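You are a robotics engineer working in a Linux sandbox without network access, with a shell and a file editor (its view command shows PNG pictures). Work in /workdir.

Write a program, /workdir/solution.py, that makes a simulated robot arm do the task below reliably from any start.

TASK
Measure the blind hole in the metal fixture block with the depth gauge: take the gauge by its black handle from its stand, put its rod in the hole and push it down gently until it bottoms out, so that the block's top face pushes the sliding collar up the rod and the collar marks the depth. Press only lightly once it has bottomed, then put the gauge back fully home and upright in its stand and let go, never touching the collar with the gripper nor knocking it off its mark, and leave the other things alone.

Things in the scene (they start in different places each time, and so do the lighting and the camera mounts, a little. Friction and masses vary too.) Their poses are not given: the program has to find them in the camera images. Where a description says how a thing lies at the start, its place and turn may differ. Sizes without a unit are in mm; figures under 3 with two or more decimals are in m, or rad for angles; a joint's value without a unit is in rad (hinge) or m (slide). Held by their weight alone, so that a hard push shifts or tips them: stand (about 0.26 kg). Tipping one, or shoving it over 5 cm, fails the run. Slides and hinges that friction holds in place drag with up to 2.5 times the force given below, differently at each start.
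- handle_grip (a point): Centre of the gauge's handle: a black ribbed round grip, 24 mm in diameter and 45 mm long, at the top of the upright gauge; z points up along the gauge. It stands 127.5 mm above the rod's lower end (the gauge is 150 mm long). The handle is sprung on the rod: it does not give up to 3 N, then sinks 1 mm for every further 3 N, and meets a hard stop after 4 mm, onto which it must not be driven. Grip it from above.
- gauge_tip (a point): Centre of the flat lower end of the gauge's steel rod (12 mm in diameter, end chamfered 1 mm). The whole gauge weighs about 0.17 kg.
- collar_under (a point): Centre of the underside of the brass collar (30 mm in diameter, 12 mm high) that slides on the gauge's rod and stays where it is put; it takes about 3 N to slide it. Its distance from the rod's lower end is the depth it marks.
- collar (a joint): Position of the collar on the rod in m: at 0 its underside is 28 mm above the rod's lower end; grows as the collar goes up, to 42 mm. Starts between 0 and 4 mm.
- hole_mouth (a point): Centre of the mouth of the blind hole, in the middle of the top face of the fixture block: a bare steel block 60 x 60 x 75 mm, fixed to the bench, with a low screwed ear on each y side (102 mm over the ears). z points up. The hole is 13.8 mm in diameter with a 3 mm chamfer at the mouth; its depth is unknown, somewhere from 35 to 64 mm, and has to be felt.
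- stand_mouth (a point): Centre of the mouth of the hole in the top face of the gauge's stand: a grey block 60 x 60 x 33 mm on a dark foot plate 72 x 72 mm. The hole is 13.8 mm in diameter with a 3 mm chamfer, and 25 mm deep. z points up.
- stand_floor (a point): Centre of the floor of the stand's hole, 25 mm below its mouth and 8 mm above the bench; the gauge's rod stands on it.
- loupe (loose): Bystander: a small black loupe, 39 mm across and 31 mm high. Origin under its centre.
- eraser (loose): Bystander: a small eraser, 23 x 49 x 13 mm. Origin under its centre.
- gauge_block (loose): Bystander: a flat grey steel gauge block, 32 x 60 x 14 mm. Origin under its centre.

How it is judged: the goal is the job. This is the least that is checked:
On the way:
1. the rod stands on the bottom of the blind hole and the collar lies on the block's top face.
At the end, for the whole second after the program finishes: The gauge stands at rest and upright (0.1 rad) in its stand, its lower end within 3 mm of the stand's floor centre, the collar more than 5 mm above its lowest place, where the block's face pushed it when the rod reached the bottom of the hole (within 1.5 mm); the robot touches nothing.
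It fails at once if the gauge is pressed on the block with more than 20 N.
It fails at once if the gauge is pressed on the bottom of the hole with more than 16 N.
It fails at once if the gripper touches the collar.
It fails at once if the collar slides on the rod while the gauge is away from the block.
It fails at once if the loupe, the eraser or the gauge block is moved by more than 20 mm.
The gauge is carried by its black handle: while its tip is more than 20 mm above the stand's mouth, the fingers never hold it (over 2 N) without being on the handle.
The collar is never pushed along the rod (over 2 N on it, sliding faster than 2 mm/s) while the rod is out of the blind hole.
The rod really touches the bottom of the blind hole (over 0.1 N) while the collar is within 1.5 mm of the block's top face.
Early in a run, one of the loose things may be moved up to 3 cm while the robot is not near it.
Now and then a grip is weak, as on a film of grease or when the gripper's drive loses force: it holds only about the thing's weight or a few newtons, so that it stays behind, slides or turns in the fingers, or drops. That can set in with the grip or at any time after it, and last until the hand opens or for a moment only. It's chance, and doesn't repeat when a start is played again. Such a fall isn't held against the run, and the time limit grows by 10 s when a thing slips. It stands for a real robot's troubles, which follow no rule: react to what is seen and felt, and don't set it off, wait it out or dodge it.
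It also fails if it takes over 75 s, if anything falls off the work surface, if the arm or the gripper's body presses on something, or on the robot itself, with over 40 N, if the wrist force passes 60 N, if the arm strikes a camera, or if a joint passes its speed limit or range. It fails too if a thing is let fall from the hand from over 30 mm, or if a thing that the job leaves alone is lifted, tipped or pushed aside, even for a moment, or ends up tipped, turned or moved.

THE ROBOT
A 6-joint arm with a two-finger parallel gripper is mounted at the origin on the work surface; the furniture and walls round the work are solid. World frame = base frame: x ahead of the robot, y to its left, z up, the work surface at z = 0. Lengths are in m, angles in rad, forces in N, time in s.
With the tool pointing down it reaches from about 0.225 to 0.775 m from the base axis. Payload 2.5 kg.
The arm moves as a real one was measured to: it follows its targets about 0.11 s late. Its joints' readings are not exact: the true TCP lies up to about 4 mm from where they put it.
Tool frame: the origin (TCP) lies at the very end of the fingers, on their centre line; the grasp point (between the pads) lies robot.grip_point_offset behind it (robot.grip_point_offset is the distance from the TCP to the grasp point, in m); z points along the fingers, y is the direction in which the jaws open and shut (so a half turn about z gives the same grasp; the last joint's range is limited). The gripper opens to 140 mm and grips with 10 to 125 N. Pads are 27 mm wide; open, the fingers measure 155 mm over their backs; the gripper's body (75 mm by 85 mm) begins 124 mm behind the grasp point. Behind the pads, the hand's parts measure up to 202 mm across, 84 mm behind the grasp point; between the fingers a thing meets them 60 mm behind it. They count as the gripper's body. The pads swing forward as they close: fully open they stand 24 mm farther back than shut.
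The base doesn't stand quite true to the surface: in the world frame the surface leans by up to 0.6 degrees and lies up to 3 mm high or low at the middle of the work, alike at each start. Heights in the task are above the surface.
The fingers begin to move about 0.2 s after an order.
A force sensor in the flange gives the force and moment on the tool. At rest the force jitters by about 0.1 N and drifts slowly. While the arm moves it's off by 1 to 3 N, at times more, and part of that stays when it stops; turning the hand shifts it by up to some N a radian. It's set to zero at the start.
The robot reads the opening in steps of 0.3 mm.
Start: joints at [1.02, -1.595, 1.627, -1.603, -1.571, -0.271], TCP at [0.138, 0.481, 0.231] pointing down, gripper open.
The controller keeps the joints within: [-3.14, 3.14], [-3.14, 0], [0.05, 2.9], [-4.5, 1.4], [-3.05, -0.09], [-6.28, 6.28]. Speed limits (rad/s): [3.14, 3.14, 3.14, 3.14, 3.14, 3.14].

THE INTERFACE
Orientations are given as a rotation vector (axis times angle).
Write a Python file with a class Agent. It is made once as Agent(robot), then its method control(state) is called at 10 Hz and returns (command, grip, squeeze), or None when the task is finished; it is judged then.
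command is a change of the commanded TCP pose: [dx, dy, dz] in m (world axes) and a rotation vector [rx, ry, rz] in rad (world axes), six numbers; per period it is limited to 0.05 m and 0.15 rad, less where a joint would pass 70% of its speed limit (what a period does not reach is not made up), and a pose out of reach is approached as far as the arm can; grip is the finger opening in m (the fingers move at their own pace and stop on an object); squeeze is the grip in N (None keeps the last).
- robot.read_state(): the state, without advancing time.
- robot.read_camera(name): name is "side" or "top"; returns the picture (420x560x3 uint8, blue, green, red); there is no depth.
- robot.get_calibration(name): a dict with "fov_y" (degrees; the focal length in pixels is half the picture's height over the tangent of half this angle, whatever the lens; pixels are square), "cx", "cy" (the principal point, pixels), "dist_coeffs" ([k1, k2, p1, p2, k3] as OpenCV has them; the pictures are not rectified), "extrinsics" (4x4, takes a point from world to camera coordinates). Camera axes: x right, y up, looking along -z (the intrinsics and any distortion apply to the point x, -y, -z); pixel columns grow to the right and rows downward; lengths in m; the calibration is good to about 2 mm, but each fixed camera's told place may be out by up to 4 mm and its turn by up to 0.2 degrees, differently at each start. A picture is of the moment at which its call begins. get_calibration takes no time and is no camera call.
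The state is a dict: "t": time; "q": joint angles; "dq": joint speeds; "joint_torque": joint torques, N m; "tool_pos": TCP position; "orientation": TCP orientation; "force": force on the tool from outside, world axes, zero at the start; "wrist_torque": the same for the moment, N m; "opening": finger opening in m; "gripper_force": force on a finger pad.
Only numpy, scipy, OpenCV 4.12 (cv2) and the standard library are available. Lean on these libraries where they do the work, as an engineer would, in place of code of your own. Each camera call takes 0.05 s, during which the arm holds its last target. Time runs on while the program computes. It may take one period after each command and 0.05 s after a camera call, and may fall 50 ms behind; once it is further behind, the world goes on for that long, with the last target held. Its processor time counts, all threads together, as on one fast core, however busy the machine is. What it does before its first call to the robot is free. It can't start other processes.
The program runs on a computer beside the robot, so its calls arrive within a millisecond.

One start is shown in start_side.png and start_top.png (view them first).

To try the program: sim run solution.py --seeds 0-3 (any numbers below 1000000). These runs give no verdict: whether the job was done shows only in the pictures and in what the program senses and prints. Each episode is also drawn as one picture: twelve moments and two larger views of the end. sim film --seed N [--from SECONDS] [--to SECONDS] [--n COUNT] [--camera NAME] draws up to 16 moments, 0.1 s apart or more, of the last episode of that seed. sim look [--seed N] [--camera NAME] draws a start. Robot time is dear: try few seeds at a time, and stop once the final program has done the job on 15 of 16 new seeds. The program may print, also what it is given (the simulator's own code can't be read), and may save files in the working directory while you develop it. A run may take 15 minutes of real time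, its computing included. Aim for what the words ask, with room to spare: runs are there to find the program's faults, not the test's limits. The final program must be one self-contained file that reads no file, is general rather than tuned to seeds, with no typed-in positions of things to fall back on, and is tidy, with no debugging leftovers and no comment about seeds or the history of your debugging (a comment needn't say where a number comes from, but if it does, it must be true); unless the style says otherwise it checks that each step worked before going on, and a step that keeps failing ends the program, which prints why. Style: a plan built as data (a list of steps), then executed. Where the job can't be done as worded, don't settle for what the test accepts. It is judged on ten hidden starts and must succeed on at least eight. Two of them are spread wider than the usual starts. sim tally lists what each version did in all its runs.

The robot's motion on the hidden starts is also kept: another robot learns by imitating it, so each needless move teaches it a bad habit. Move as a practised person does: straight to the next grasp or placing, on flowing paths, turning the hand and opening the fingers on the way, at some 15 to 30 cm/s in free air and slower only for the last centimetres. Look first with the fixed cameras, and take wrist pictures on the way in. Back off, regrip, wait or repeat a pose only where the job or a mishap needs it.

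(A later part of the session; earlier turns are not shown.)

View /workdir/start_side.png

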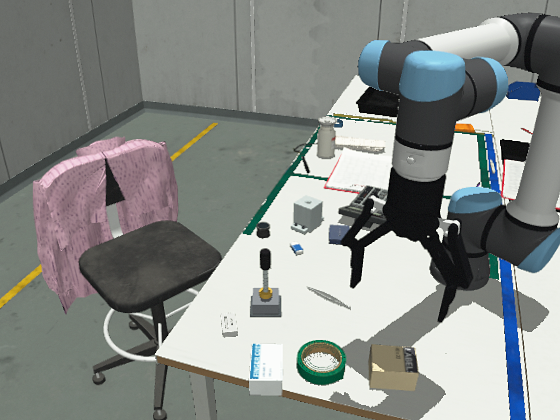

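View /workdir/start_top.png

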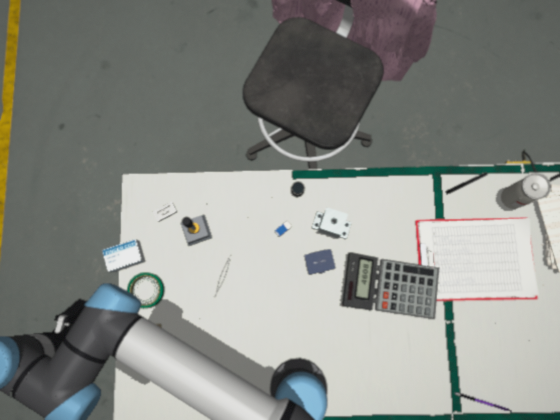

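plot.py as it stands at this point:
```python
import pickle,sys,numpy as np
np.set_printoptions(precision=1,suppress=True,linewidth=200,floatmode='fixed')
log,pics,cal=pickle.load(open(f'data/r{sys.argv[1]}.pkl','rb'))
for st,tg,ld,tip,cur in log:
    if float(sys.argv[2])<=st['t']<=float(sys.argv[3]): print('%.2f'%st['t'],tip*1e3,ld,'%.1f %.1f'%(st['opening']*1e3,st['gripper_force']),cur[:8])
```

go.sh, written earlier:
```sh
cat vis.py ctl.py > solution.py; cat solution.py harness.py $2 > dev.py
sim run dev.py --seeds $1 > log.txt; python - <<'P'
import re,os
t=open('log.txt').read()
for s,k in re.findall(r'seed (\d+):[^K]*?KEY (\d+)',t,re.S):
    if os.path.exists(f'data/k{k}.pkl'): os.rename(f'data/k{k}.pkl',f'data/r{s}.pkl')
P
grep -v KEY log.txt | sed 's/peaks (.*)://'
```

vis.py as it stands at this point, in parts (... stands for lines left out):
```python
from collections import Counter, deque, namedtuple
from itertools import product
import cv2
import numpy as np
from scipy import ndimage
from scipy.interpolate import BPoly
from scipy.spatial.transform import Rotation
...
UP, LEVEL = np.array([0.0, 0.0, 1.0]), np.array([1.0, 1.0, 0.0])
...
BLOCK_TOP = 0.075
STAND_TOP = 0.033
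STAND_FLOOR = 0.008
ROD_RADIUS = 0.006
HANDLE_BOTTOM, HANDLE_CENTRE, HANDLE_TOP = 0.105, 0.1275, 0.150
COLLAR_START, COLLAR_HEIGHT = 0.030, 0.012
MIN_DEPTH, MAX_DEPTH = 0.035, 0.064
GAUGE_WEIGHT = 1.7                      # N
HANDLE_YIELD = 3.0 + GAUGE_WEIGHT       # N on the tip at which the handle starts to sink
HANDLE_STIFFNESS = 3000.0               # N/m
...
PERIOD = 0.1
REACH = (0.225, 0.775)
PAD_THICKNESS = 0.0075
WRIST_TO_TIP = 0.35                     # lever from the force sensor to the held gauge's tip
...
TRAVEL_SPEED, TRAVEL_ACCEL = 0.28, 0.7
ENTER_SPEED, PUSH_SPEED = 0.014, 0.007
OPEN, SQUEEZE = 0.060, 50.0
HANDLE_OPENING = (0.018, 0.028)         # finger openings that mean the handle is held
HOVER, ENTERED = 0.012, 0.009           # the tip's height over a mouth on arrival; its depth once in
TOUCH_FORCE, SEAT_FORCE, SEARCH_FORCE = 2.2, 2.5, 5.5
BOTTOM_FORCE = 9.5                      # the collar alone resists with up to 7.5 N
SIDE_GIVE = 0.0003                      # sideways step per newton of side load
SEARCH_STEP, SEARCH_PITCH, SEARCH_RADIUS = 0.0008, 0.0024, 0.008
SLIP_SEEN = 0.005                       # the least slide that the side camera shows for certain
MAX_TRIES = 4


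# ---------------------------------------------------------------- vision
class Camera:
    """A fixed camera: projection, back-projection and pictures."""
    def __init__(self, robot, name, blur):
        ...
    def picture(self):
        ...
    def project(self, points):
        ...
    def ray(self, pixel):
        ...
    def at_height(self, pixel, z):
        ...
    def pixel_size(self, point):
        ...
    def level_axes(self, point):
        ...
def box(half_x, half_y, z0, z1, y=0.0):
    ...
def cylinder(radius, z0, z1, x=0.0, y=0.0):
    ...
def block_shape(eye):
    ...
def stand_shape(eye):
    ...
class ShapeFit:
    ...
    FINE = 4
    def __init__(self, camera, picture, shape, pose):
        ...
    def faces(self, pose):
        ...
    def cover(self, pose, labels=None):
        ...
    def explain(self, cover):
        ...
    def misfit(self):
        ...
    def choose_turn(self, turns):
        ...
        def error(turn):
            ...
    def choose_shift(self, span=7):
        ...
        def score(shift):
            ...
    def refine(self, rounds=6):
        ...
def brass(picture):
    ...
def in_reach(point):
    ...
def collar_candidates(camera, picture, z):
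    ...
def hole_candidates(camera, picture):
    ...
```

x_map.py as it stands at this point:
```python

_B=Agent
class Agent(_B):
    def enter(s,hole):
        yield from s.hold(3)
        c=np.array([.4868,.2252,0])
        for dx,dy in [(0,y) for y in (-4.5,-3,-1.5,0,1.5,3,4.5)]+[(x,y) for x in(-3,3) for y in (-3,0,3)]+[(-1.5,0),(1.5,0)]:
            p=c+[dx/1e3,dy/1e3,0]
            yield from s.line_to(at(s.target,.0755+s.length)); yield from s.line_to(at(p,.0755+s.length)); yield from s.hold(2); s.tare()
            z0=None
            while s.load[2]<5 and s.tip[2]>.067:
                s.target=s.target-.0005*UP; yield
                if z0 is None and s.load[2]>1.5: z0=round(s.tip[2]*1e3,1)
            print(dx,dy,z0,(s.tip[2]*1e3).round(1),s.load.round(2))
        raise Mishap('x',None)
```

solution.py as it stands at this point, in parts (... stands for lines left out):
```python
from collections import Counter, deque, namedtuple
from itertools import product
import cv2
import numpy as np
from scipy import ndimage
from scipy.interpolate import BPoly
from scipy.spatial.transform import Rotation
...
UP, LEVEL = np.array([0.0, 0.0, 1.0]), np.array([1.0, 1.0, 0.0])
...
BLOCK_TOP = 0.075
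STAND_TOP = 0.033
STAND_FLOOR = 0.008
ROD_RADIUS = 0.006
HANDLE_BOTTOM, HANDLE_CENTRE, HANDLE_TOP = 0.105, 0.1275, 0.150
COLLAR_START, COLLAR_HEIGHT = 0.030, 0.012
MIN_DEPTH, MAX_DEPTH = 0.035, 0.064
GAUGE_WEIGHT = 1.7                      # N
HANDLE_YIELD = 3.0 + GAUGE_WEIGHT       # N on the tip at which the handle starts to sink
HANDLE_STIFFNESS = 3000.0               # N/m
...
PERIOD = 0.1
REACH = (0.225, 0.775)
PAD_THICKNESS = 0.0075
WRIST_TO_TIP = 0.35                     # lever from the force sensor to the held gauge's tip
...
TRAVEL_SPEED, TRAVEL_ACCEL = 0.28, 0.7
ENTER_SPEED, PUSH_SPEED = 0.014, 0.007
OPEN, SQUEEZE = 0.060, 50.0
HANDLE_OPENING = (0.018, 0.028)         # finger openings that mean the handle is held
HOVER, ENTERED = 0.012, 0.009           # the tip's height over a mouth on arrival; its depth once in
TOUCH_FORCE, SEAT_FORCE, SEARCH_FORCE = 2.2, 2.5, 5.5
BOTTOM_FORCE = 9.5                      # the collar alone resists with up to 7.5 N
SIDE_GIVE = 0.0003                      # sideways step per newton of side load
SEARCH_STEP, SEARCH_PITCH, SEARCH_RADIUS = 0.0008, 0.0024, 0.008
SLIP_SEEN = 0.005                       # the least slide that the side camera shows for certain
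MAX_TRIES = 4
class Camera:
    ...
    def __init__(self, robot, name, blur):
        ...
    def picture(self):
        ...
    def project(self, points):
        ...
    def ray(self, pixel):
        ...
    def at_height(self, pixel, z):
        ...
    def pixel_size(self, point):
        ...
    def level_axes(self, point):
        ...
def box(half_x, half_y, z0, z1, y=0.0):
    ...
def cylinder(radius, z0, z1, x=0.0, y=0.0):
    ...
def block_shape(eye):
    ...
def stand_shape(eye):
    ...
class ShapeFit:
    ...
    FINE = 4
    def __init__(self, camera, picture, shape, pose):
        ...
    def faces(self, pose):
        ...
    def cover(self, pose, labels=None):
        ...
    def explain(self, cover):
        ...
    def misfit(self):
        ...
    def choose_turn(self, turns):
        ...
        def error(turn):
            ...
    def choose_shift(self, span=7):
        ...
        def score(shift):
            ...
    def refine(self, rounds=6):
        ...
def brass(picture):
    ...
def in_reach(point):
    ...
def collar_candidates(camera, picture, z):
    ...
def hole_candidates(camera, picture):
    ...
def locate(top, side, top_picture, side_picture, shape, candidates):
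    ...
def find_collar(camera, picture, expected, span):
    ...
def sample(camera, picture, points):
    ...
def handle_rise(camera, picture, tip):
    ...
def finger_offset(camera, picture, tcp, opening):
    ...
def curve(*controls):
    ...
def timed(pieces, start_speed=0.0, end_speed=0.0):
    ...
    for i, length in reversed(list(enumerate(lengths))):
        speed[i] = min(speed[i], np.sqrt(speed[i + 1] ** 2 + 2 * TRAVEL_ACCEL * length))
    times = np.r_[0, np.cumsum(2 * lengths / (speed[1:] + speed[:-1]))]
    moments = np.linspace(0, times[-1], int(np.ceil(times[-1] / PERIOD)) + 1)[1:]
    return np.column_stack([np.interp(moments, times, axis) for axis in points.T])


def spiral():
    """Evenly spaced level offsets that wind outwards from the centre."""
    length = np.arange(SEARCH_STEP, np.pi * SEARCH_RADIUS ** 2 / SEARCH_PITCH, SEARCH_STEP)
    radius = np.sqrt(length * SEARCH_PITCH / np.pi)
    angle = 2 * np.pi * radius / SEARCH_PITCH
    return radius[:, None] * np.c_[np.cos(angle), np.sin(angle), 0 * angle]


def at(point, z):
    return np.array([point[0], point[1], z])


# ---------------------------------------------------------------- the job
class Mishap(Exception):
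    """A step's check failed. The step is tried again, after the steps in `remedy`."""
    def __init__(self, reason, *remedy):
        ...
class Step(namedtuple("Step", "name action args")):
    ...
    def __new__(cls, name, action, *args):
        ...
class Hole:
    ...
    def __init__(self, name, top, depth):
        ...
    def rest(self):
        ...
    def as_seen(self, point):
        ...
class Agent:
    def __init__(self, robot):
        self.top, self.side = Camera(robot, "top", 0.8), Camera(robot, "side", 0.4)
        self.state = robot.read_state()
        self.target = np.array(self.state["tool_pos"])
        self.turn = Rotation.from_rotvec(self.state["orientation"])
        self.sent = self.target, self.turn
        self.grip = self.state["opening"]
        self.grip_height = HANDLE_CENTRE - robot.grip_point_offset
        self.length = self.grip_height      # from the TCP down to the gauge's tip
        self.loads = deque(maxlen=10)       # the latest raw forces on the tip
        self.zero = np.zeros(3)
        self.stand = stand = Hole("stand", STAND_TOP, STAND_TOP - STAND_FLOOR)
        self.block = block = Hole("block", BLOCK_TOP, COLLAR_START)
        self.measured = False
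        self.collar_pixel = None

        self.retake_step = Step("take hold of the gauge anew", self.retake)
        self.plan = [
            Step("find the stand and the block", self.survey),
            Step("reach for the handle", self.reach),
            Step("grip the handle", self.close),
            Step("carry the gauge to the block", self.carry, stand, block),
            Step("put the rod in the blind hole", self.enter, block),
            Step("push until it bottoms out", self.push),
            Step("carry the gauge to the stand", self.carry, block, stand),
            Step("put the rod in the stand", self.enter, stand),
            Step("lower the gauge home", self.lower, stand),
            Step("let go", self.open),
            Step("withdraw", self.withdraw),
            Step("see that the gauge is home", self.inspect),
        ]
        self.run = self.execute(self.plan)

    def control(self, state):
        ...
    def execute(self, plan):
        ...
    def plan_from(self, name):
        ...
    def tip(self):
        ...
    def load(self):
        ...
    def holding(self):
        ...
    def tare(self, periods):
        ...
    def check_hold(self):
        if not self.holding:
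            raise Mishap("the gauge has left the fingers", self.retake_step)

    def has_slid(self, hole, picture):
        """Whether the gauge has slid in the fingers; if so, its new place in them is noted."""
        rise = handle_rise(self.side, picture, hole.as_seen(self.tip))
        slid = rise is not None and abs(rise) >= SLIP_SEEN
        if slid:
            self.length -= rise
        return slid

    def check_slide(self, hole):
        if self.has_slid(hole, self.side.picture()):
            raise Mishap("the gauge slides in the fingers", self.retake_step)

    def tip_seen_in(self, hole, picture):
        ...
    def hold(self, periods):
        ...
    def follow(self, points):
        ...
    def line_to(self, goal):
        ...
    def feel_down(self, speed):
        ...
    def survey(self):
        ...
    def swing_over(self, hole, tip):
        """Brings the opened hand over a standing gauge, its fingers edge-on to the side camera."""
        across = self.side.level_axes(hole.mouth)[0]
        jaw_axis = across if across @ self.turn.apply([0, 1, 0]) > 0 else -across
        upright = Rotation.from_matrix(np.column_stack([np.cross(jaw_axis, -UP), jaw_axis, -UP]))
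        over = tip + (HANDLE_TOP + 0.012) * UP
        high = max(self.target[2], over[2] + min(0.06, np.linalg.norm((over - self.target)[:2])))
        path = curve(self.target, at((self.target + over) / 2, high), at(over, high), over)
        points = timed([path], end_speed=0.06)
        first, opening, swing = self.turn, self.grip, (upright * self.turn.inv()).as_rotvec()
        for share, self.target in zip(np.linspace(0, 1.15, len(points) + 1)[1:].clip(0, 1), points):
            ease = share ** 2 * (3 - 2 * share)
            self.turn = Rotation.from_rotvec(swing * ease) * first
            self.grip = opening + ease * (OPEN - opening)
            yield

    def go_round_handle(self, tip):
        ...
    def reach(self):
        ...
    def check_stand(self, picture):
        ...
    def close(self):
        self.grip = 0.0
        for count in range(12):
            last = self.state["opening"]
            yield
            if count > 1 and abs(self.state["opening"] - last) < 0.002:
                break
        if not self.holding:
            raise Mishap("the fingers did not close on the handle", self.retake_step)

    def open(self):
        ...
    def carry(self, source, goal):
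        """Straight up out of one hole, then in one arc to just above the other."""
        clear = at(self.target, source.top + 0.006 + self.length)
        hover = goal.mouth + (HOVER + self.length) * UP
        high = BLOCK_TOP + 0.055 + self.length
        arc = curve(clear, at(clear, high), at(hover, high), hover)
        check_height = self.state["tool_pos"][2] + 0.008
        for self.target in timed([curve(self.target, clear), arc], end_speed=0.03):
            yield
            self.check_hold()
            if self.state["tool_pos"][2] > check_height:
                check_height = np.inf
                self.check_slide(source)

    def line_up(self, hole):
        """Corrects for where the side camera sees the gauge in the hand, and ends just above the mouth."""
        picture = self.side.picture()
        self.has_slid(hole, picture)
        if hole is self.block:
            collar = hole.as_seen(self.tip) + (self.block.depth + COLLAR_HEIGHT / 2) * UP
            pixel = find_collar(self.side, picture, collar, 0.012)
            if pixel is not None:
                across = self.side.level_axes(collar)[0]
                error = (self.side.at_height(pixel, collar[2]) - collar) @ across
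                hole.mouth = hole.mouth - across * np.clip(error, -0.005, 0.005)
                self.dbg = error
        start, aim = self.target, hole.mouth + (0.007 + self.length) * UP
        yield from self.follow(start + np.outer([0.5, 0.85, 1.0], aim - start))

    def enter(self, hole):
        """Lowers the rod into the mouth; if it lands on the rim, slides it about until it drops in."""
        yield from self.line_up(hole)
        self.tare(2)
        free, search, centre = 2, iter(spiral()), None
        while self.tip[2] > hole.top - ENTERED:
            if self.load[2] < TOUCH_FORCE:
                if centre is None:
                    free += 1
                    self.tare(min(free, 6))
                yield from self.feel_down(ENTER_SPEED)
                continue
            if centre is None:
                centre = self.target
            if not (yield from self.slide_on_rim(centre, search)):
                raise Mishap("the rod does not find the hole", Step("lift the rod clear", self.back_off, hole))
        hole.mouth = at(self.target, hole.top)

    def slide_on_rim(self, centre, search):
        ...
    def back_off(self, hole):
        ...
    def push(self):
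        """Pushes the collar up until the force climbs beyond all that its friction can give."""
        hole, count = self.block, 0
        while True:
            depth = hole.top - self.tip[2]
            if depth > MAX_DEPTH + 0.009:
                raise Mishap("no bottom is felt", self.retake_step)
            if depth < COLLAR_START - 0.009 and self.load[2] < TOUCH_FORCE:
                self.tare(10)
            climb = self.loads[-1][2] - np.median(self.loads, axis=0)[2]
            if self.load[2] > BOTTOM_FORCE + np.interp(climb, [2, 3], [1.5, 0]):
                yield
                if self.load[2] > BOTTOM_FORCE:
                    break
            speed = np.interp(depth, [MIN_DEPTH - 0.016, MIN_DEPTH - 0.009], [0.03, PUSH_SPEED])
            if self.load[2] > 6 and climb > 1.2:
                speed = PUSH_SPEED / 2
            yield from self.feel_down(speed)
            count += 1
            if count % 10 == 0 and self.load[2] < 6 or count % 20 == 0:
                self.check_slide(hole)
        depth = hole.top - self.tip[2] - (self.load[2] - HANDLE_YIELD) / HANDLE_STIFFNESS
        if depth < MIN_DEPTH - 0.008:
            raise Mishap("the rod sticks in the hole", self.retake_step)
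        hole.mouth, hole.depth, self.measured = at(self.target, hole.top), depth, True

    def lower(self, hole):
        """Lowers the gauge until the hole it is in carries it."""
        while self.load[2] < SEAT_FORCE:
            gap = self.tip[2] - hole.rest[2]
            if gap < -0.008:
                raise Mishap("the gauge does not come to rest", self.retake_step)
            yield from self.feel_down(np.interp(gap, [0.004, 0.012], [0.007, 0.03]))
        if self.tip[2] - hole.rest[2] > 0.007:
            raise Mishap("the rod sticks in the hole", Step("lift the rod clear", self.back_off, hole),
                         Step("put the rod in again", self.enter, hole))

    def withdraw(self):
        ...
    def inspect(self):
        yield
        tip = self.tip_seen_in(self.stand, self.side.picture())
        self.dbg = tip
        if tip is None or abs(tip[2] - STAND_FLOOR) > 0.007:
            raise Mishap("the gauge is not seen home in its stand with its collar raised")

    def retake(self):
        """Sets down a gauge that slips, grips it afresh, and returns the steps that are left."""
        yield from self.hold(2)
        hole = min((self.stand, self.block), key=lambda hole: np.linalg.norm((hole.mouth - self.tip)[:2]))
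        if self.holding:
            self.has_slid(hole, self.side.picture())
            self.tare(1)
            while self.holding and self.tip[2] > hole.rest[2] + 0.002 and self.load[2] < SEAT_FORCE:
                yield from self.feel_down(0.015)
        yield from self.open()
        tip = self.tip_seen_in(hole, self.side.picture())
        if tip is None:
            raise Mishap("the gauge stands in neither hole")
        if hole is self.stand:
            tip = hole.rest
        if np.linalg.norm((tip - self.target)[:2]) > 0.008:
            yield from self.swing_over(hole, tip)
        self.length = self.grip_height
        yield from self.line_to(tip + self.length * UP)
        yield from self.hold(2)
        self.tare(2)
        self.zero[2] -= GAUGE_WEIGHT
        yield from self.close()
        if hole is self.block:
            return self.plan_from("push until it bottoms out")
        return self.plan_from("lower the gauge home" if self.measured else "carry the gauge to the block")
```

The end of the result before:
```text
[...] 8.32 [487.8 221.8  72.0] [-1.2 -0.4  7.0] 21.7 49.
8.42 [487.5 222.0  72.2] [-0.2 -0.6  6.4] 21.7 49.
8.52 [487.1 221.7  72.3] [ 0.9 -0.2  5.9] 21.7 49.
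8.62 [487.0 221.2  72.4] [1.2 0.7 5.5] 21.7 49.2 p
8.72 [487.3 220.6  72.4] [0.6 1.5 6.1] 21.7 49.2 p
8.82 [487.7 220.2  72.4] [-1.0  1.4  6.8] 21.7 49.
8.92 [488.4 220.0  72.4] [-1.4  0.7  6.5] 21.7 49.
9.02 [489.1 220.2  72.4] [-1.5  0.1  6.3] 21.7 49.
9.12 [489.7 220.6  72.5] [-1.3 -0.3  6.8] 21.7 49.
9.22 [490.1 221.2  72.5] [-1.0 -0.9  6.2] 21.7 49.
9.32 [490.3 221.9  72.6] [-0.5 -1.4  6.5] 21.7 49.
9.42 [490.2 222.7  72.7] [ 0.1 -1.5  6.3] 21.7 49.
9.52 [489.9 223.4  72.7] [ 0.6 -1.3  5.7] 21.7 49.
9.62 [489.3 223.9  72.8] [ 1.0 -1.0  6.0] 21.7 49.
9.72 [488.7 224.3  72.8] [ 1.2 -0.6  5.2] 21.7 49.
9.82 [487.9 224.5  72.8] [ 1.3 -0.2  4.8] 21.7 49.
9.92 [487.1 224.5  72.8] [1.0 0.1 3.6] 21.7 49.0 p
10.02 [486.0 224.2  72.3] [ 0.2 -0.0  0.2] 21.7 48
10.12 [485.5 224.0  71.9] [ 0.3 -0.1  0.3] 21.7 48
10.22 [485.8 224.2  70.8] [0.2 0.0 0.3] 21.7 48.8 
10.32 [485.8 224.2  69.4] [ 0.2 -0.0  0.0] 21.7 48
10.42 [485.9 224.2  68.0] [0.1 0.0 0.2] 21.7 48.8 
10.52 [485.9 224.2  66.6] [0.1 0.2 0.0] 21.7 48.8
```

```bash
cd /workdir; cat > an.py <<'E'
import pickle,numpy as np,cv2,sys
from solution import *
np.set_printoptions(precision=1,suppress=True,linewidth=200,floatmode='fixed',sign=' ')
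ims=[];T=[]
for s in range(20):
    log,pics,cal=pickle.load(open(f'data/r{s}.pkl','rb'))
    class R:
        def get_calibration(s,n): return cal[n]
    side=Camera(R(),'side',.4); top=Camera(R(),'top',.8)
    pt,ps=[p[2].astype(np.float32) for p in pics[:2]]
    sa,sb=locate(top,side,pt,ps,stand_shape,collar_candidates(top,pt,.05))
    ba,bb=locate(top,side,pt,ps,block_shape,hole_candidates(top,pt))
    g=[l for l in log if l[4].startswith('grip')][-1][0]['tool_pos']
    pu=[l for l in log if l[4].startswith('push')]; e=pu[len(pu)//2][0]['tool_pos']
    ac,al=side.level_axes(ba)
    def lat(p,z=None):
        tcp=p[1]['tool_pos']; c=tcp-.0727*UP if z is None else at(tcp,z)
        px=find_collar(side,p[2].astype(np.float32),c+(bb-e)*LEVEL,.015)
        return (side.at_height(px,c[2])-c)@ac*1e3
    h=[p for p in pics if p[3].startswith('put')][0]
    q=[p for p in pics if p[3].startswith('push')]
    lq=np.array([lat(p,.081) for p in q[1:]] or [lat(q[0],.081)])
    sgn=np.sign(ba[1]-sa[1]); rel=((e-g)-(ba-sa))*1e3
    T.append([sgn,rel[0],rel[1],lat(h)-lq.mean(),lq.mean()+(e-bb)@ac*1e3,((e-g)-(bb-sb))@ac*1e3])
    print(s,'sgn, true-top rel xy, hover-push, collar-hole, true-side',np.array(T[-1]),'rel across %.1f'%(rel@ac))
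    u,v=side.project(h[1]['tool_pos']-.0727*UP+(bb-e)*LEVEL).astype(int)
    a=h[2][v-10:v+10,u-10:u+10]; ims.append(cv2.resize(np.vstack([a,np.dstack([brass(a.astype(np.float32))*255]*3).astype(np.uint8)]),None,fx=9,fy=9,interpolation=0))
T=np.array(T)
for sg in(-1,1): print(T[T[:,0]==sg].mean(0),T[T[:,0]==sg].std(0))
cv2.imwrite('pics/a.png',np.vstack([np.hstack(ims[:10]),np.hstack(ims[10:])]))
E
OMP_NUM_THREADS=1 python an.py
```

View /workdir/pics/a.png

```text
0 sgn, true-top rel xy, hover-push, collar-hole, true-side [-1.0 -0.6  0.1 -0.6  0.7  1.4] rel across 0.5
1 sgn, true-top rel xy, hover-push, collar-hole, true-side [ 1.0  0.2  0.4 -0.1  0.3  0.3] rel across -0.3
2 sgn, true-top rel xy, hover-push, collar-hole, true-side [-1.0 -1.7 -0.9  0.4 -0.4  2.8] rel across 1.9
3 sgn, true-top rel xy, hover-push, collar-hole, true-side [ 1.0  0.4  0.3 -0.1  0.3  1.3] rel across -0.5
4 sgn, true-top rel xy, hover-push, collar-hole, true-side [-1.0 -0.7 -0.9  0.3 -0.1  2.1] rel across 0.9
5 sgn, true-top rel xy, hover-push, collar-hole, true-side [ 1.0 -1.8  3.0 -0.1  0.9  0.0] rel across 0.6
6 sgn, true-top rel xy, hover-push, collar-hole, true-side [-1.0 -1.2 -0.5  0.8 -0.6 -0.4] rel across 1.3
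7 sgn, true-top rel xy, hover-push, collar-hole, true-side [ 1.0 -0.6 -0.1  0.1  0.1  0.5] rel across 0.6
8 sgn, true-top rel xy, hover-push, collar-hole, true-side [-1.0 -0.9 -0.1 -0.3  0.5  0.2] rel across 0.9
9 sgn, true-top rel xy, hover-push, collar-hole, true-side [ 1.0 -0.4  0.0  0.6 -0.5 -2.3] rel across 0.4
10 sgn, true-top rel xy, hover-push, collar-hole, true-side [-1.0 -1.4 -0.6  0.2 -0.0  2.0] rel across 1.5
11 sgn, true-top rel xy, hover-push, collar-hole, true-side [-1.0 -1.9 -1.5 -0.3  0.2  2.1] rel across 2.3
12 sgn, true-top rel xy, hover-push, collar-hole, true-side [ 1.0 -1.6 -0.1  0.4 -0.2 -0.2] rel across 1.5
13 sgn, true-top rel xy, hover-push, collar-hole, true-side [ 1.0 -0.7 -0.9 -0.2  0.2  0.6] rel across 0.9
14 sgn, true-top rel xy, hover-push, collar-hole, true-side [ 1.0  1.2  1.1  0.6 -0.5 -1.6] rel across -1.5
15 sgn, true-top rel xy, hover-push, collar-hole, true-side [-1.0 -1.7 -0.1 -0.3  0.4  1.2] rel across 1.7
16 sgn, true-top rel xy, hover-push, collar-hole, true-side [ 1.0  0.4 -1.3 -0.3 -0.6 -0.3] rel across 0.1
17 sgn, true-top rel xy, hover-push, collar-hole, true-side [-1.0  0.3 -0.1  0.7 -0.7  0.1] rel across -0.3
18 sgn, true-top rel xy, hover-push, collar-hole, true-side [ 1.0 -0.5  3.1  0.8  0.6 -1.5] rel across -0.6
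19 sgn, true-top rel xy, hover-push, collar-hole, true-side [ 1.0  1.1  0.9  0.1 -0.2 -1.1] rel across -1.4
[-1.0 -1.1 -0.5  0.1 -0.0  1.3] [ 0.0  0.7  0.5  0.5  0.5  1.0]
[ 1.0 -0.2  0.6  0.2  0.0 -0.4] [ 0.0  0.9  1.3  0.4  0.5  1.1]
```

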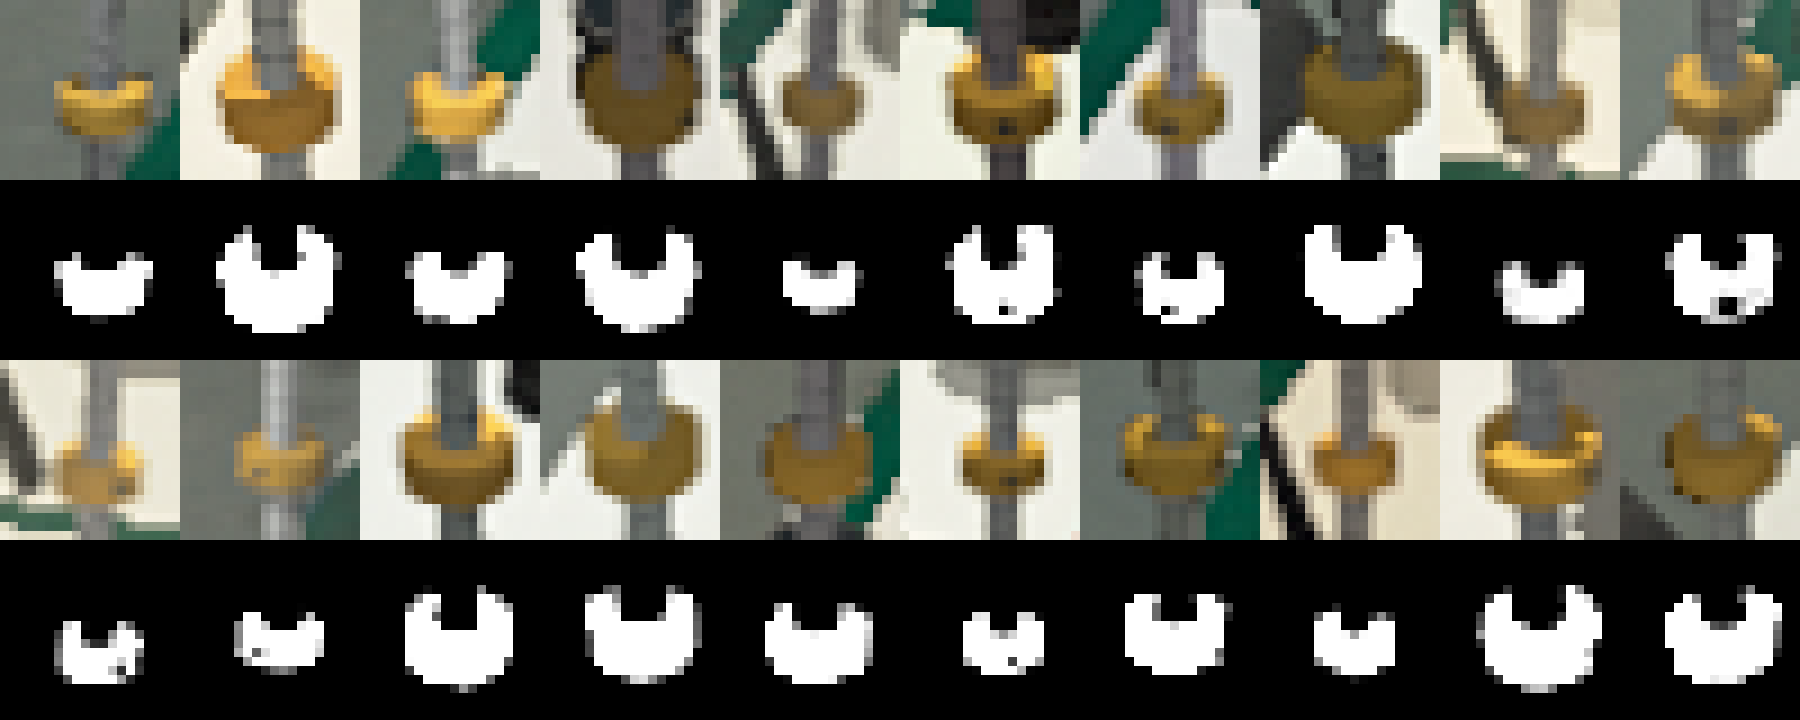

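```bash
cd /workdir; python - <<'E'
s=open('ctl.py').read()
def rep(a,b):
    global s
    assert s.count(a)==1,a
    s=s.replace(a,b)
def between(a,b,new):
    global s
    i=s.index(a); j=s.index(b,i) if b else len(s)
    s=s[:i]+new+s[j:]
between('def spiral','def at(','''def search_pattern(along):
    """Evenly spaced level offsets: to and fro in the least certain direction, then a spiral."""
    turns = np.array([0, -1, 3.5, -3.5, 0]) * SURE_RADIUS
    lengths = np.r_[0, np.cumsum(np.abs(np.diff(turns)))]
    sweep = np.interp(np.arange(SEARCH_STEP, lengths[-1], SEARCH_STEP), lengths, turns)
    lengths = np.arange(SEARCH_STEP, np.pi * SEARCH_RADIUS ** 2 / SEARCH_PITCH, SEARCH_STEP)
    radius = np.sqrt(lengths * SEARCH_PITCH / np.pi)
    angle = 2 * np.pi * radius / SEARCH_PITCH
    return np.vstack([np.outer(sweep, along), radius[:, None] * np.c_[np.cos(angle), np.sin(angle), 0 * angle]])


''')
rep("        self.measured = False\n","        self.measured = False\n        self.shifted = False                # the gauge has slid or turned since it was gripped\n")
rep("            self.length -= rise\n","            self.length -= rise\n            self.shifted = True\n")
rep('''        self.grip = 0.0
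        for count in range(12):
            last = self.state["opening"]
            yield
''','''        self.grip, self.shifted = 0.0, False
        for count in range(12):
            last = self.state["opening"]
            yield
            if count == 1:      # the hand has settled and the fingers have yet to move
                self.tare(2)
                self.zero[2] -= GAUGE_WEIGHT
''')
between('        check_height = self','    def line_up','''        start, length, raised = self.state["tool_pos"], self.length, 0.0
        lifted = arriving = False
        for point in timed([curve(self.target, clear), arc], end_speed=0.03):
            raised += np.clip(self.length - length - raised, 0, 0.012)
            self.target = point + raised * UP
            yield
            self.check_hold()
            if not lifted and self.state["tool_pos"][2] > start[2] + 0.008:
                lifted = True
                self.check_slide(source)
            elif not arriving and level_distance(self.tip, goal.mouth) < 0.1:
                arriving = True
                self.has_slid(goal, self.side.picture())

''')
rep('''def at(point, z):
''','''def level_distance(a, b):
    return np.linalg.norm((a - b)[:2])


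def at(point, z):
''')
rep("np.linalg.norm((over - self.target)[:2])","level_distance(over, self.target)")
rep("iter(spiral())","iter(search_pattern(self.side.level_axes(hole.mouth)[1]))")
rep('''        hole.mouth = at(self.target, hole.top)

''','''        if level_distance(self.target, hole.mouth) < SURE_RADIUS:
            hole.mouth = at(self.target, hole.top)
        else:
            self.shifted = True

''')
rep('''        if depth < MIN_DEPTH - 0.008:
''','''        if self.shifted:
            raise Mishap("the gauge has shifted in the fingers", self.retake_step)
        if depth < MIN_DEPTH - 0.008:
''')
rep('''Step("lift the rod clear", self.back_off, hole),
                         Step("put the rod in again", self.enter, hole))''','''self.retake_step)''')
between('    def retake',None,'''    def retake(self):
        """Sets down a gauge that slips, grips it afresh, and returns the steps that are left."""
        yield from self.hold(2)
        holes = sorted((self.stand, self.block), key=lambda hole: level_distance(hole.mouth, self.tip))
        if self.holding:
            self.has_slid(holes[0], self.side.picture())
            while self.holding and self.tip[2] > holes[0].rest[2] + 0.001 and self.load[2] < SEAT_FORCE + 1:
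                yield from self.feel_down(0.015)
        yield from self.open()
        picture = self.side.picture()
        for hole in holes:
            tip = self.tip_seen_in(hole, picture)
            if tip is not None:
                break
        else:
            raise Mishap("the gauge stands in neither hole")
        if hole is self.stand and abs(tip[2] - STAND_FLOOR) < SLIP_SEEN:
            tip = hole.rest
        if level_distance(tip, self.target) > 0.016:
            yield from self.swing_over(hole, tip)
            yield from self.go_round_handle(tip)
        else:
            self.length = self.grip_height
            yield from self.line_to(tip + self.length * UP)
        yield from self.close()
        if hole is self.block:
            return self.plan_from("push until it bottoms out")
        return self.plan_from("lower the gauge home" if self.measured else "carry the gauge to the block")
''')
open('ctl.py','w').write(s)
s=open('vis.py').read()
rep("SLIP_SEEN =","SURE_RADIUS = 0.004                     # the cameras place a hole better than this\nSLIP_SEEN =")
open('vis.py','w').write(s)
E
cat > mk.py <<'E'
import sys
# step, delay (periods), duration (periods, 0 = until the hand opens), opening
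step,delay,dur,op=sys.argv[1],int(sys.argv[2]),int(sys.argv[3]),float(sys.argv[4])
open('x.py','w').write(f'''
_B=Agent
class Agent(_B):
    n=-1; over=False
    def inject(s,r):
        if s.n>=0 or s.cur.startswith({step!r}): s.n+=1
        if s.n>={delay} and not s.over:
            if r[1]>0.04 or ({dur} and s.n>={delay}+{dur}): s.over=True
            else: return r[0],{op},10.
        return r
''')
E
python mk.py 'push' 8 0 0.0232; bash go.sh 20 x.py; python plot.py 20 8 14 | awk 'NR%2'
```

```text
seed 20: ran (22.62 s, 0.27 s of it while the program computed)
   {'wrist_N': 9.37, 'joint_speed': 0.36}
      4.2 ok reach for the handle tip [ 487.3 -208.3   12.7] load -0.3 -4.5 rise []
      7.1 ok carry the gauge to the block tip [477.  234.6  92.7] load 0.2  rise [1, 1]
      8.9 ok put the rod in the blind hole tip [477.8 239.2  65.9] load 0.2 0.8 rise [1]
      14.8 ok push until it bottoms out tip [478.2 239.3  14.4] load 11.1  rise [1, 2, 1, 2, 2]
      17.5 ok carry the gauge to the stand tip [ 487.1 -206.2   52. ] load -1.4  rise [2, 0]
      19.2 ok put the rod in the stand tip [ 487.3 -208.4   23.1] load -0.6  rise [1]
      20.2 ok lower the gauge home tip [ 487.4 -208.5    7.7] load 4.5  rise []
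      21.3 ok see that the gauge is home tip [ 487.5 -208.5   73.6] load 0.7 [ 487.4 -208.5    9. ] rise [1]
    Done: the hole is about 58 mm deep.
1 run
8.07 [477.7 239.7  74.9] [0.0 0.0 0.3] 21.7 48.7 put the 
8.27 [477.9 239.7  72.4] [-0.7 -0.3  5.1] 21.7 49.2 put the 
8.47 [477.8 239.5  71.2] [ 0.3 -0.6  0.1] 21.7 50.1 put the 
8.67 [477.8 239.3  68.7] [ 0.2 -0.4  0.0] 21.7 50.1 put the 
8.87 [477.8 239.2  65.9] [0.0 0.0 0.1] 21.7 50.1 push unt
9.07 [477.8 239.2  61.5] [-0.0  0.1 -0.0] 21.7 50.1 push unt
9.27 [477.8 239.2  55.6] [-0.0  0.1  0.4] 21.7 50.1 push unt
9.47 [477.8 239.2  49.9] [ 0.0 -0.0  0.9] 21.7 50.1 push unt
9.67 [477.8 239.1  46.9] [-0.0 -0.0  0.2] 21.7 50.1 push unt
9.87 [477.8 239.2  45.4] [-0.0  0.0 -0.1] 21.7 50.1 push unt
10.12 [477.8 239.2  44.0] [-0.0  0.1  0.1] 23.4 11.9 push unt
10.32 [477.8 239.2  42.6] [-0.0  0.1 -0.0] 23.4 11.9 push unt
10.52 [478.0 239.2  41.5] [-0.9  0.1  4.6] 23.4 12.3 push unt
10.72 [478.0 239.3  40.2] [-1.0  0.1  5.3] 23.4 12.3 push unt
10.92 [478.0 239.2  38.8] [-1.0  0.1  5.2] 23.4 12.3 push unt
11.17 [478.0 239.2  37.4] [-1.0  0.0  5.3] 23.4 12.3 push unt
11.37 [478.0 239.2  36.0] [-1.0  0.1  5.6] 23.4 12.3 push unt
11.57 [478.0 239.2  34.6] [-1.1  0.1  5.7] 23.4 12.3 push unt
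11.77 [478.0 239.3  33.2] [-1.0  0.1  5.1] 23.4 12.3 push unt
11.97 [478.0 239.2  31.8] [-1.0  0.0  5.4] 23.4 12.3 push unt
12.22 [478.0 239.2  30.4] [-1.0  0.0  5.6] 23.4 12.3 push unt
12.42 [478.0 239.2  29.0] [-1.0  0.0  4.7] 23.4 12.3 push unt
12.62 [478.0 239.2  27.6] [-1.1  0.0  4.8] 23.4 12.3 push unt
12.82 [478.0 239.2  26.2] [-1.1 -0.0  5.0] 23.4 12.3 push unt
13.02 [478.0 239.2  24.8] [-1.1 -0.0  4.5] 23.4 12.3 push unt
13.27 [478.0 239.2  23.4] [-1.1 -0.0  5.4] 23.4 12.3 push unt
13.47 [478.0 239.2  22.0] [-1.0 -0.0  5.3] 23.4 12.3 push unt
13.67 [478.0 239.2  20.6] [-1.0 -0.0  5.7] 23.4 12.3 push unt
13.87 [478.0 239.2  19.2] [-1.1 -0.0  5.0] 23.4 12.3 push unt
```

```bash
cd /workdir; python mk.py 'push' 12 0 0.02365; bash go.sh 21 x.py; python plot.py 21 8.5 13 | awk 'NR%3==0'
python mk.py 'carry the gauge to the block' 0 0 0.0240; bash go.sh 22 x.py;  python plot.py 22 4 8 | awk 'NR%2==0'
python mk.py 'carry the gauge to the stand' 0 0 0.0240; bash go.sh 23 x.py
```

```text
seed 21: ran (18.83 s, 0.58 s of it while the program computed)
   {'wrist_N': 9.34, 'joint_speed': 0.34}
      3.5 ok reach for the handle tip [536.9 215.3  12.6] load -0.8 4.0 rise []
      6.1 ok carry the gauge to the block tip [ 527.5 -135.7   92.8] load 1.4  rise [-1, -3]
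      7.8 ok put the rod in the blind hole tip [ 527.2 -139.9   65.1] load 0.7 -0.2 rise [-3]
      11.4 ok push until it bottoms out tip [ 527.6 -140.2   29.8] load 11.2  rise [-2, -2, -2]
      13.7 ok carry the gauge to the stand tip [536.9 213.6  52.2] load -1.3  rise [-2, -2]
      15.4 ok put the rod in the stand tip [537.1 215.4  23.1] load 0.1  rise [-1]
      16.4 ok lower the gauge home tip [537.3 215.4   7.7] load 4.9  rise []
      17.5 ok see that the gauge is home tip [537.4 215.4  73.7] load 1.2 [537.2 215.4   8. ] rise [0]
    Done: the hole is about 43 mm deep.
1 run
8.78 [ 527.3 -140.0   45.7] [-1.1  0.1  4.3] 21.7 49.2 push unt
9.13 [ 527.3 -140.0   43.6] [-1.0  0.1  4.7] 21.7 49.2 push unt
9.43 [ 527.4 -140.1   41.5] [-0.9 -0.2  5.0] 23.7 6.4 push unt
9.73 [ 527.4 -140.1   39.4] [-0.9 -0.2  5.3] 23.7 6.4 push unt
10.08 [ 527.4 -140.1   37.3] [-0.9 -0.2  4.9] 23.7 6.4 push unt
10.38 [ 527.4 -140.1   35.2] [-0.9 -0.2  4.4] 23.7 6.4 push unt
10.68 [ 527.4 -140.1   33.1] [-0.9 -0.2  5.0] 23.7 6.4 push unt
11.03 [ 527.5 -140.1   31.1] [-1.2 -0.1  7.7] 23.7 6.6 push unt
11.33 [ 527.6 -140.2   30.0] [-1.6  0.0 10.3] 23.7 6.8 push unt
11.63 [ 527.2 -139.9   33.7] [-0.1  0.0 -1.7] 23.7 5.9 carry th
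11.98 [ 527.3 -139.8   73.4] [-0.1  0.2 -0.2] 23.7 5.9 carry th
12.28 [ 528.1 -115.2   99.6] [ 0.0 -0.4  0.0] 23.7 5.9 carry th
12.58 [530.4 -40.1 112.5] [0.1 0.0 0.7] 23.7 5.9 carry th
12.88 [532.7  41.1 112.7] [ 0.0  0.0 -0.2] 23.7 5.9 carry th
seed 22: ran (23.9 s, 0.15 s of it while the program computed)
   {'wrist_N': 9.31, 'joint_speed': 0.35}
      4.0 ok reach for the handle tip [ 516.  -161.5   12.7] load 0.6 0.5 rise []
    4.8 s, carry the gauge to the block: the gauge slides in the fingers
      6.5 ok take hold of the gauge anew tip [ 516.2 -161.6    8.2] load 4.9  rise [-13, -18, 1]
      8.3 ok carry the gauge to the block tip [509.  139.5  93.2] load -1.2  rise [0, 0]
      10.0 ok put the rod in the blind hole tip [509.  143.6  65.1] load 0.0 0.2 rise [0]
      16.7 ok push until it bottoms out tip [509.4 143.6   9. ] load 10.5  rise [0, 0, 0, 1, 0, 0]
      18.9 ok carry the gauge to the stand tip [ 515.9 -159.8   52.3] load -2.1  rise [0, -1]
      20.6 ok put the rod in the stand tip [ 516.1 -161.5   23.1] load 0.1  rise [0]
      21.4 ok lower the gauge home tip [ 516.1 -161.6    8.2] load 5.4  rise []
      22.6 ok see that the gauge is home tip [ 516.3 -161.6   73.7] load 2.3 [ 516.2 -161.6    7. ] rise [-1]
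    Done: the hole is about 64 mm deep.
1 run
4.10 [ 516.0 -161.5    8.8] [-0.0  0.1  0.5] 60.0 0.0 grip the
4.30 [ 516.1 -161.6    8.0] [-0.0  0.0  2.0] 37.6 0.0 grip the
4.50 [ 516.2 -161.7    8.2] [-0.8  0.0  4.5] 21.7 48.9 carry th
4.70 [ 515.9 -161.4   12.5] [ 0.0 -0.0 -1.5] 21.7 48.5 carry th
4.95 [ 516.5 -161.8   24.3] [ 0.0 -0.0  1.6] 24.1 0.0 take hol
5.20 [ 516.2 -161.6    7.3] [ 0.1 -0.0  0.8] 24.1 0.0 take hol
5.40 [ 516.2 -161.6   38.3] [ 0.1 -0.0  0.6] 46.4 0.0 take hol
5.65 [ 516.3 -161.6   34.9] [ 0.1 -0.0  2.4] 60.0 0.0 take hol
5.85 [ 516.2 -161.6   18.4] [ 0.1 -0.1  1.0] 60.0 0.0 take hol
6.05 [ 516.1 -161.5    8.6] [ 0.0 -0.0  1.3] 60.0 0.0 take hol
6.25 [ 516.2 -161.6    8.0] [-0.0 -0.0  1.5] 37.6 0.0 take hol
6.45 [ 516.2 -161.6    8.2] [-0.6  0.2  4.9] 21.7 48.9 carry th
6.65 [ 515.9 -161.4   12.5] [ 0.1 -0.0 -1.4] 21.7 48.7 carry th
6.90 [ 516.1 -160.9   40.0] [ 0.0 -0.2 -2.8] 21.7 48.7 carry th
7.10 [ 515.9 -146.4   68.7] [ 0.1 -0.7 -0.5] 21.7 48.7 carry th
7.30 [ 515.2 -103.9   93.8] [ 0.2 -0.2  0.1] 21.7 48.7 carry th
7.50 [513.9 -50.7 107.6] [ 0.1 -0.1  0.3] 21.7 48.7 carry th
7.70 [512.6   4.0 113.7] [ 0.1 -0.0  0.6] 21.7 48.7 carry th
7.90 [511.3  59.0 113.7] [ 0.0 -0.0  0.2] 21.7 48.7 carry th
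seed 23: ran (33.01 s, 0.16 s of it while the program computed)
   {'wrist_N': 9.9, 'joint_speed': 0.37}
      2.8 ok reach for the handle tip [511.5 299.9  12.6] load -0.7 -0.5 rise []
      5.5 ok carry the gauge to the block tip [509.2 -69.6  92.6] load -0.4  rise [0, -2]
      7.2 ok put the rod in the blind hole tip [508.  -74.   65.1] load 0.3 -1.2 rise [-3]
      12.2 ok push until it bottoms out tip [508.3 -74.3  21. ] load 12.2  rise [-3, -2]
      14.6 ok carry the gauge to the stand tip [511.5 298.   52.3] load 1.1  rise [-3, None]
      16.2 ok put the rod in the stand tip [511.7 299.9  23.2] load 0.1  rise [-3]
    18.3 s, lower the gauge home: the gauge does not come to rest
      24.7 ok take hold of the gauge anew tip [508.1 -74.1  21.6] load 4.5  rise [50, 41, -2]
      25.3 ok push until it bottoms out tip [508.3 -74.2  19.7] load 10.6  rise []
      27.7 ok carry the gauge to the stand tip [511.4 297.9  52.2] load 0.4  rise [-1, 1]
      29.4 ok put the rod in the stand tip [511.6 299.9  23. ] load 0.9  rise [2]
      30.6 ok lower the gauge home tip [511.8 299.9   6.3] load 5.2  rise []
      31.7 ok see that the gauge is home tip [511.9 300.   73.7] load 1.6 [511.7 299.9   8. ] rise [0]
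    Done: the hole is about 53 mm deep.
1 run
```

```bash
cd /workdir; python mk.py 'push' 12 0 0.02385; bash go.sh 24 x.py; python plot.py 24 8.5 14 | awk 'NR%3==0'
python mk.py 'carry the gauge to the block' 6 4 0.02392; bash go.sh 25 x.py;  python plot.py 25 4 9 | awk 'NR%2==0'
```

```text
seed 24: ran (21.37 s, 0.17 s of it while the program computed)
   {'wrist_N': 8.73, 'joint_speed': 0.35}
      4.3 ok reach for the handle tip [ 545.  -257.6   12.6] load -0.2 0.0 rise []
      7.0 ok carry the gauge to the block tip [527.4 117.2  92.8] load 0.6  rise [0, 2]
      8.7 ok put the rod in the blind hole tip [527.7 121.7  65.1] load 0.2 0.6 rise [1]
      13.9 ok push until it bottoms out tip [528.2 121.6  19.2] load 10.6  rise [2, 2, 2, 2]
      16.3 ok carry the gauge to the stand tip [ 544.9 -255.6   52.2] load -1.3  rise [2, 1]
      17.9 ok put the rod in the stand tip [ 545.1 -257.6   23. ] load 0.5  rise [1]
      18.9 ok lower the gauge home tip [ 545.3 -257.8    7.8] load 4.5  rise []
      20.0 ok see that the gauge is home tip [ 545.3 -257.8   73.7] load 2.1 [ 545.2 -257.7    9. ] rise [1]
    Done: the hole is about 54 mm deep.
1 run
8.77 [527.8 121.6  63.4] [0.1 0.0 0.3] 21.7 48.7 push unt
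9.07 [527.8 121.6  54.7] [-0.0  0.0  0.0] 21.7 48.7 push unt
9.37 [527.7 121.6  47.7] [-0.0 -0.0 -0.1] 21.7 48.7 push unt
9.67 [527.9 121.7  45.5] [-0.9  0.1  4.7] 21.7 49.2 push unt
10.02 [527.9 121.7  43.5] [-0.9  0.0  4.6] 21.7 49.2 push unt
10.32 [527.9 121.7  41.5] [-0.8  0.1  4.7] 23.7 4.1 push unt
10.62 [527.9 121.7  39.4] [-0.8  0.1  5.3] 23.7 4.1 push unt
10.97 [527.9 121.7  37.2] [-0.9  0.1  4.8] 23.7 4.1 push unt
11.27 [527.9 121.7  35.2] [-0.9  0.0  4.9] 23.7 4.1 push unt
11.57 [527.9 121.7  33.0] [-0.9  0.1  5.3] 23.7 4.2 push unt
11.92 [527.9 121.7  30.8] [-0.9  0.0  5.1] 23.7 4.2 push unt
12.22 [527.9 121.7  28.8] [-1.0  0.1  5.1] 23.7 4.2 push unt
12.52 [527.9 121.7  26.7] [-1.0  0.1  4.4] 23.7 4.2 push unt
12.82 [527.9 121.7  24.6] [-1.1  0.0  4.7] 23.7 4.2 push unt
13.17 [527.9 121.7  22.5] [-1.1  0.0  4.5] 23.7 4.2 push unt
13.47 [528.0 121.7  20.5] [-1.2 -0.1  6.9] 23.7 4.3 push unt
13.77 [528.2 121.6  19.4] [-1.7 -0.2  9.8] 23.7 4.7 push unt
seed 25: ran (8.0 s, 0.4 s of it while the program computed)
   {'wrist_N': 2.84, 'joint_speed': 0.37}
      3.1 ok reach for the handle tip [482.9 204.4  12.7] load -0.6 1.0 rise []
    5.0 s, carry the gauge to the block: the gauge has left the fingers
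    5.6 s, take hold of the gauge anew: the gauge stands in neither hole
    6.0 s, take hold of the gauge anew: the gauge stands in neither hole
    6.3 s, take hold of the gauge anew: the gauge stands in neither hole
    6.7 s, take hold of the gauge anew: the gauge stands in neither hole
    Giving up: could not take hold of the gauge anew.
1 run
4.20 [482.9 200.6  51.0] [0.0 0.4 1.2] 21.7 48.7 carry th
4.40 [482.3 173.3  77.6] [-0.0  0.4  1.0] 21.7 48.7 carry th
4.60 [481.0 124.5  96.7] [-0.0  0.0  2.1] 24.1 0.0 carry th
4.80 [479.3  71.8 107.4] [-0.0  0.0  1.4] 24.1 0.0 carry th
5.00 [477.6  18.2 113.0] [ 0.1 -0.0  2.1] 2.0 0.0 take hol
5.20 [476.4  -8.3 114.4] [ 0.0 -0.2  2.4] 0.0 0.0 take hol
5.40 [476.3  -9.0 114.5] [-0.0 -0.0  2.1] 0.0 0.0 take hol
5.60 [476.3  -9.0 114.5] [-0.0 -0.0  2.2] 47.5 0.0 take hol
5.85 [476.3  -8.9 114.5] [0.0 0.0 1.6] 60.0 0.0 take hol
6.10 [476.3  -9.0 114.5] [-0.0 -0.0  2.2] 60.0 0.0 take hol
6.30 [476.3  -9.0 114.5] [ 0.0 -0.0  2.1] 60.0 0.0 take hol
6.55 [476.3  -9.0 114.5] [-0.0  0.0  2.0] 60.0 0.0 take hol
```

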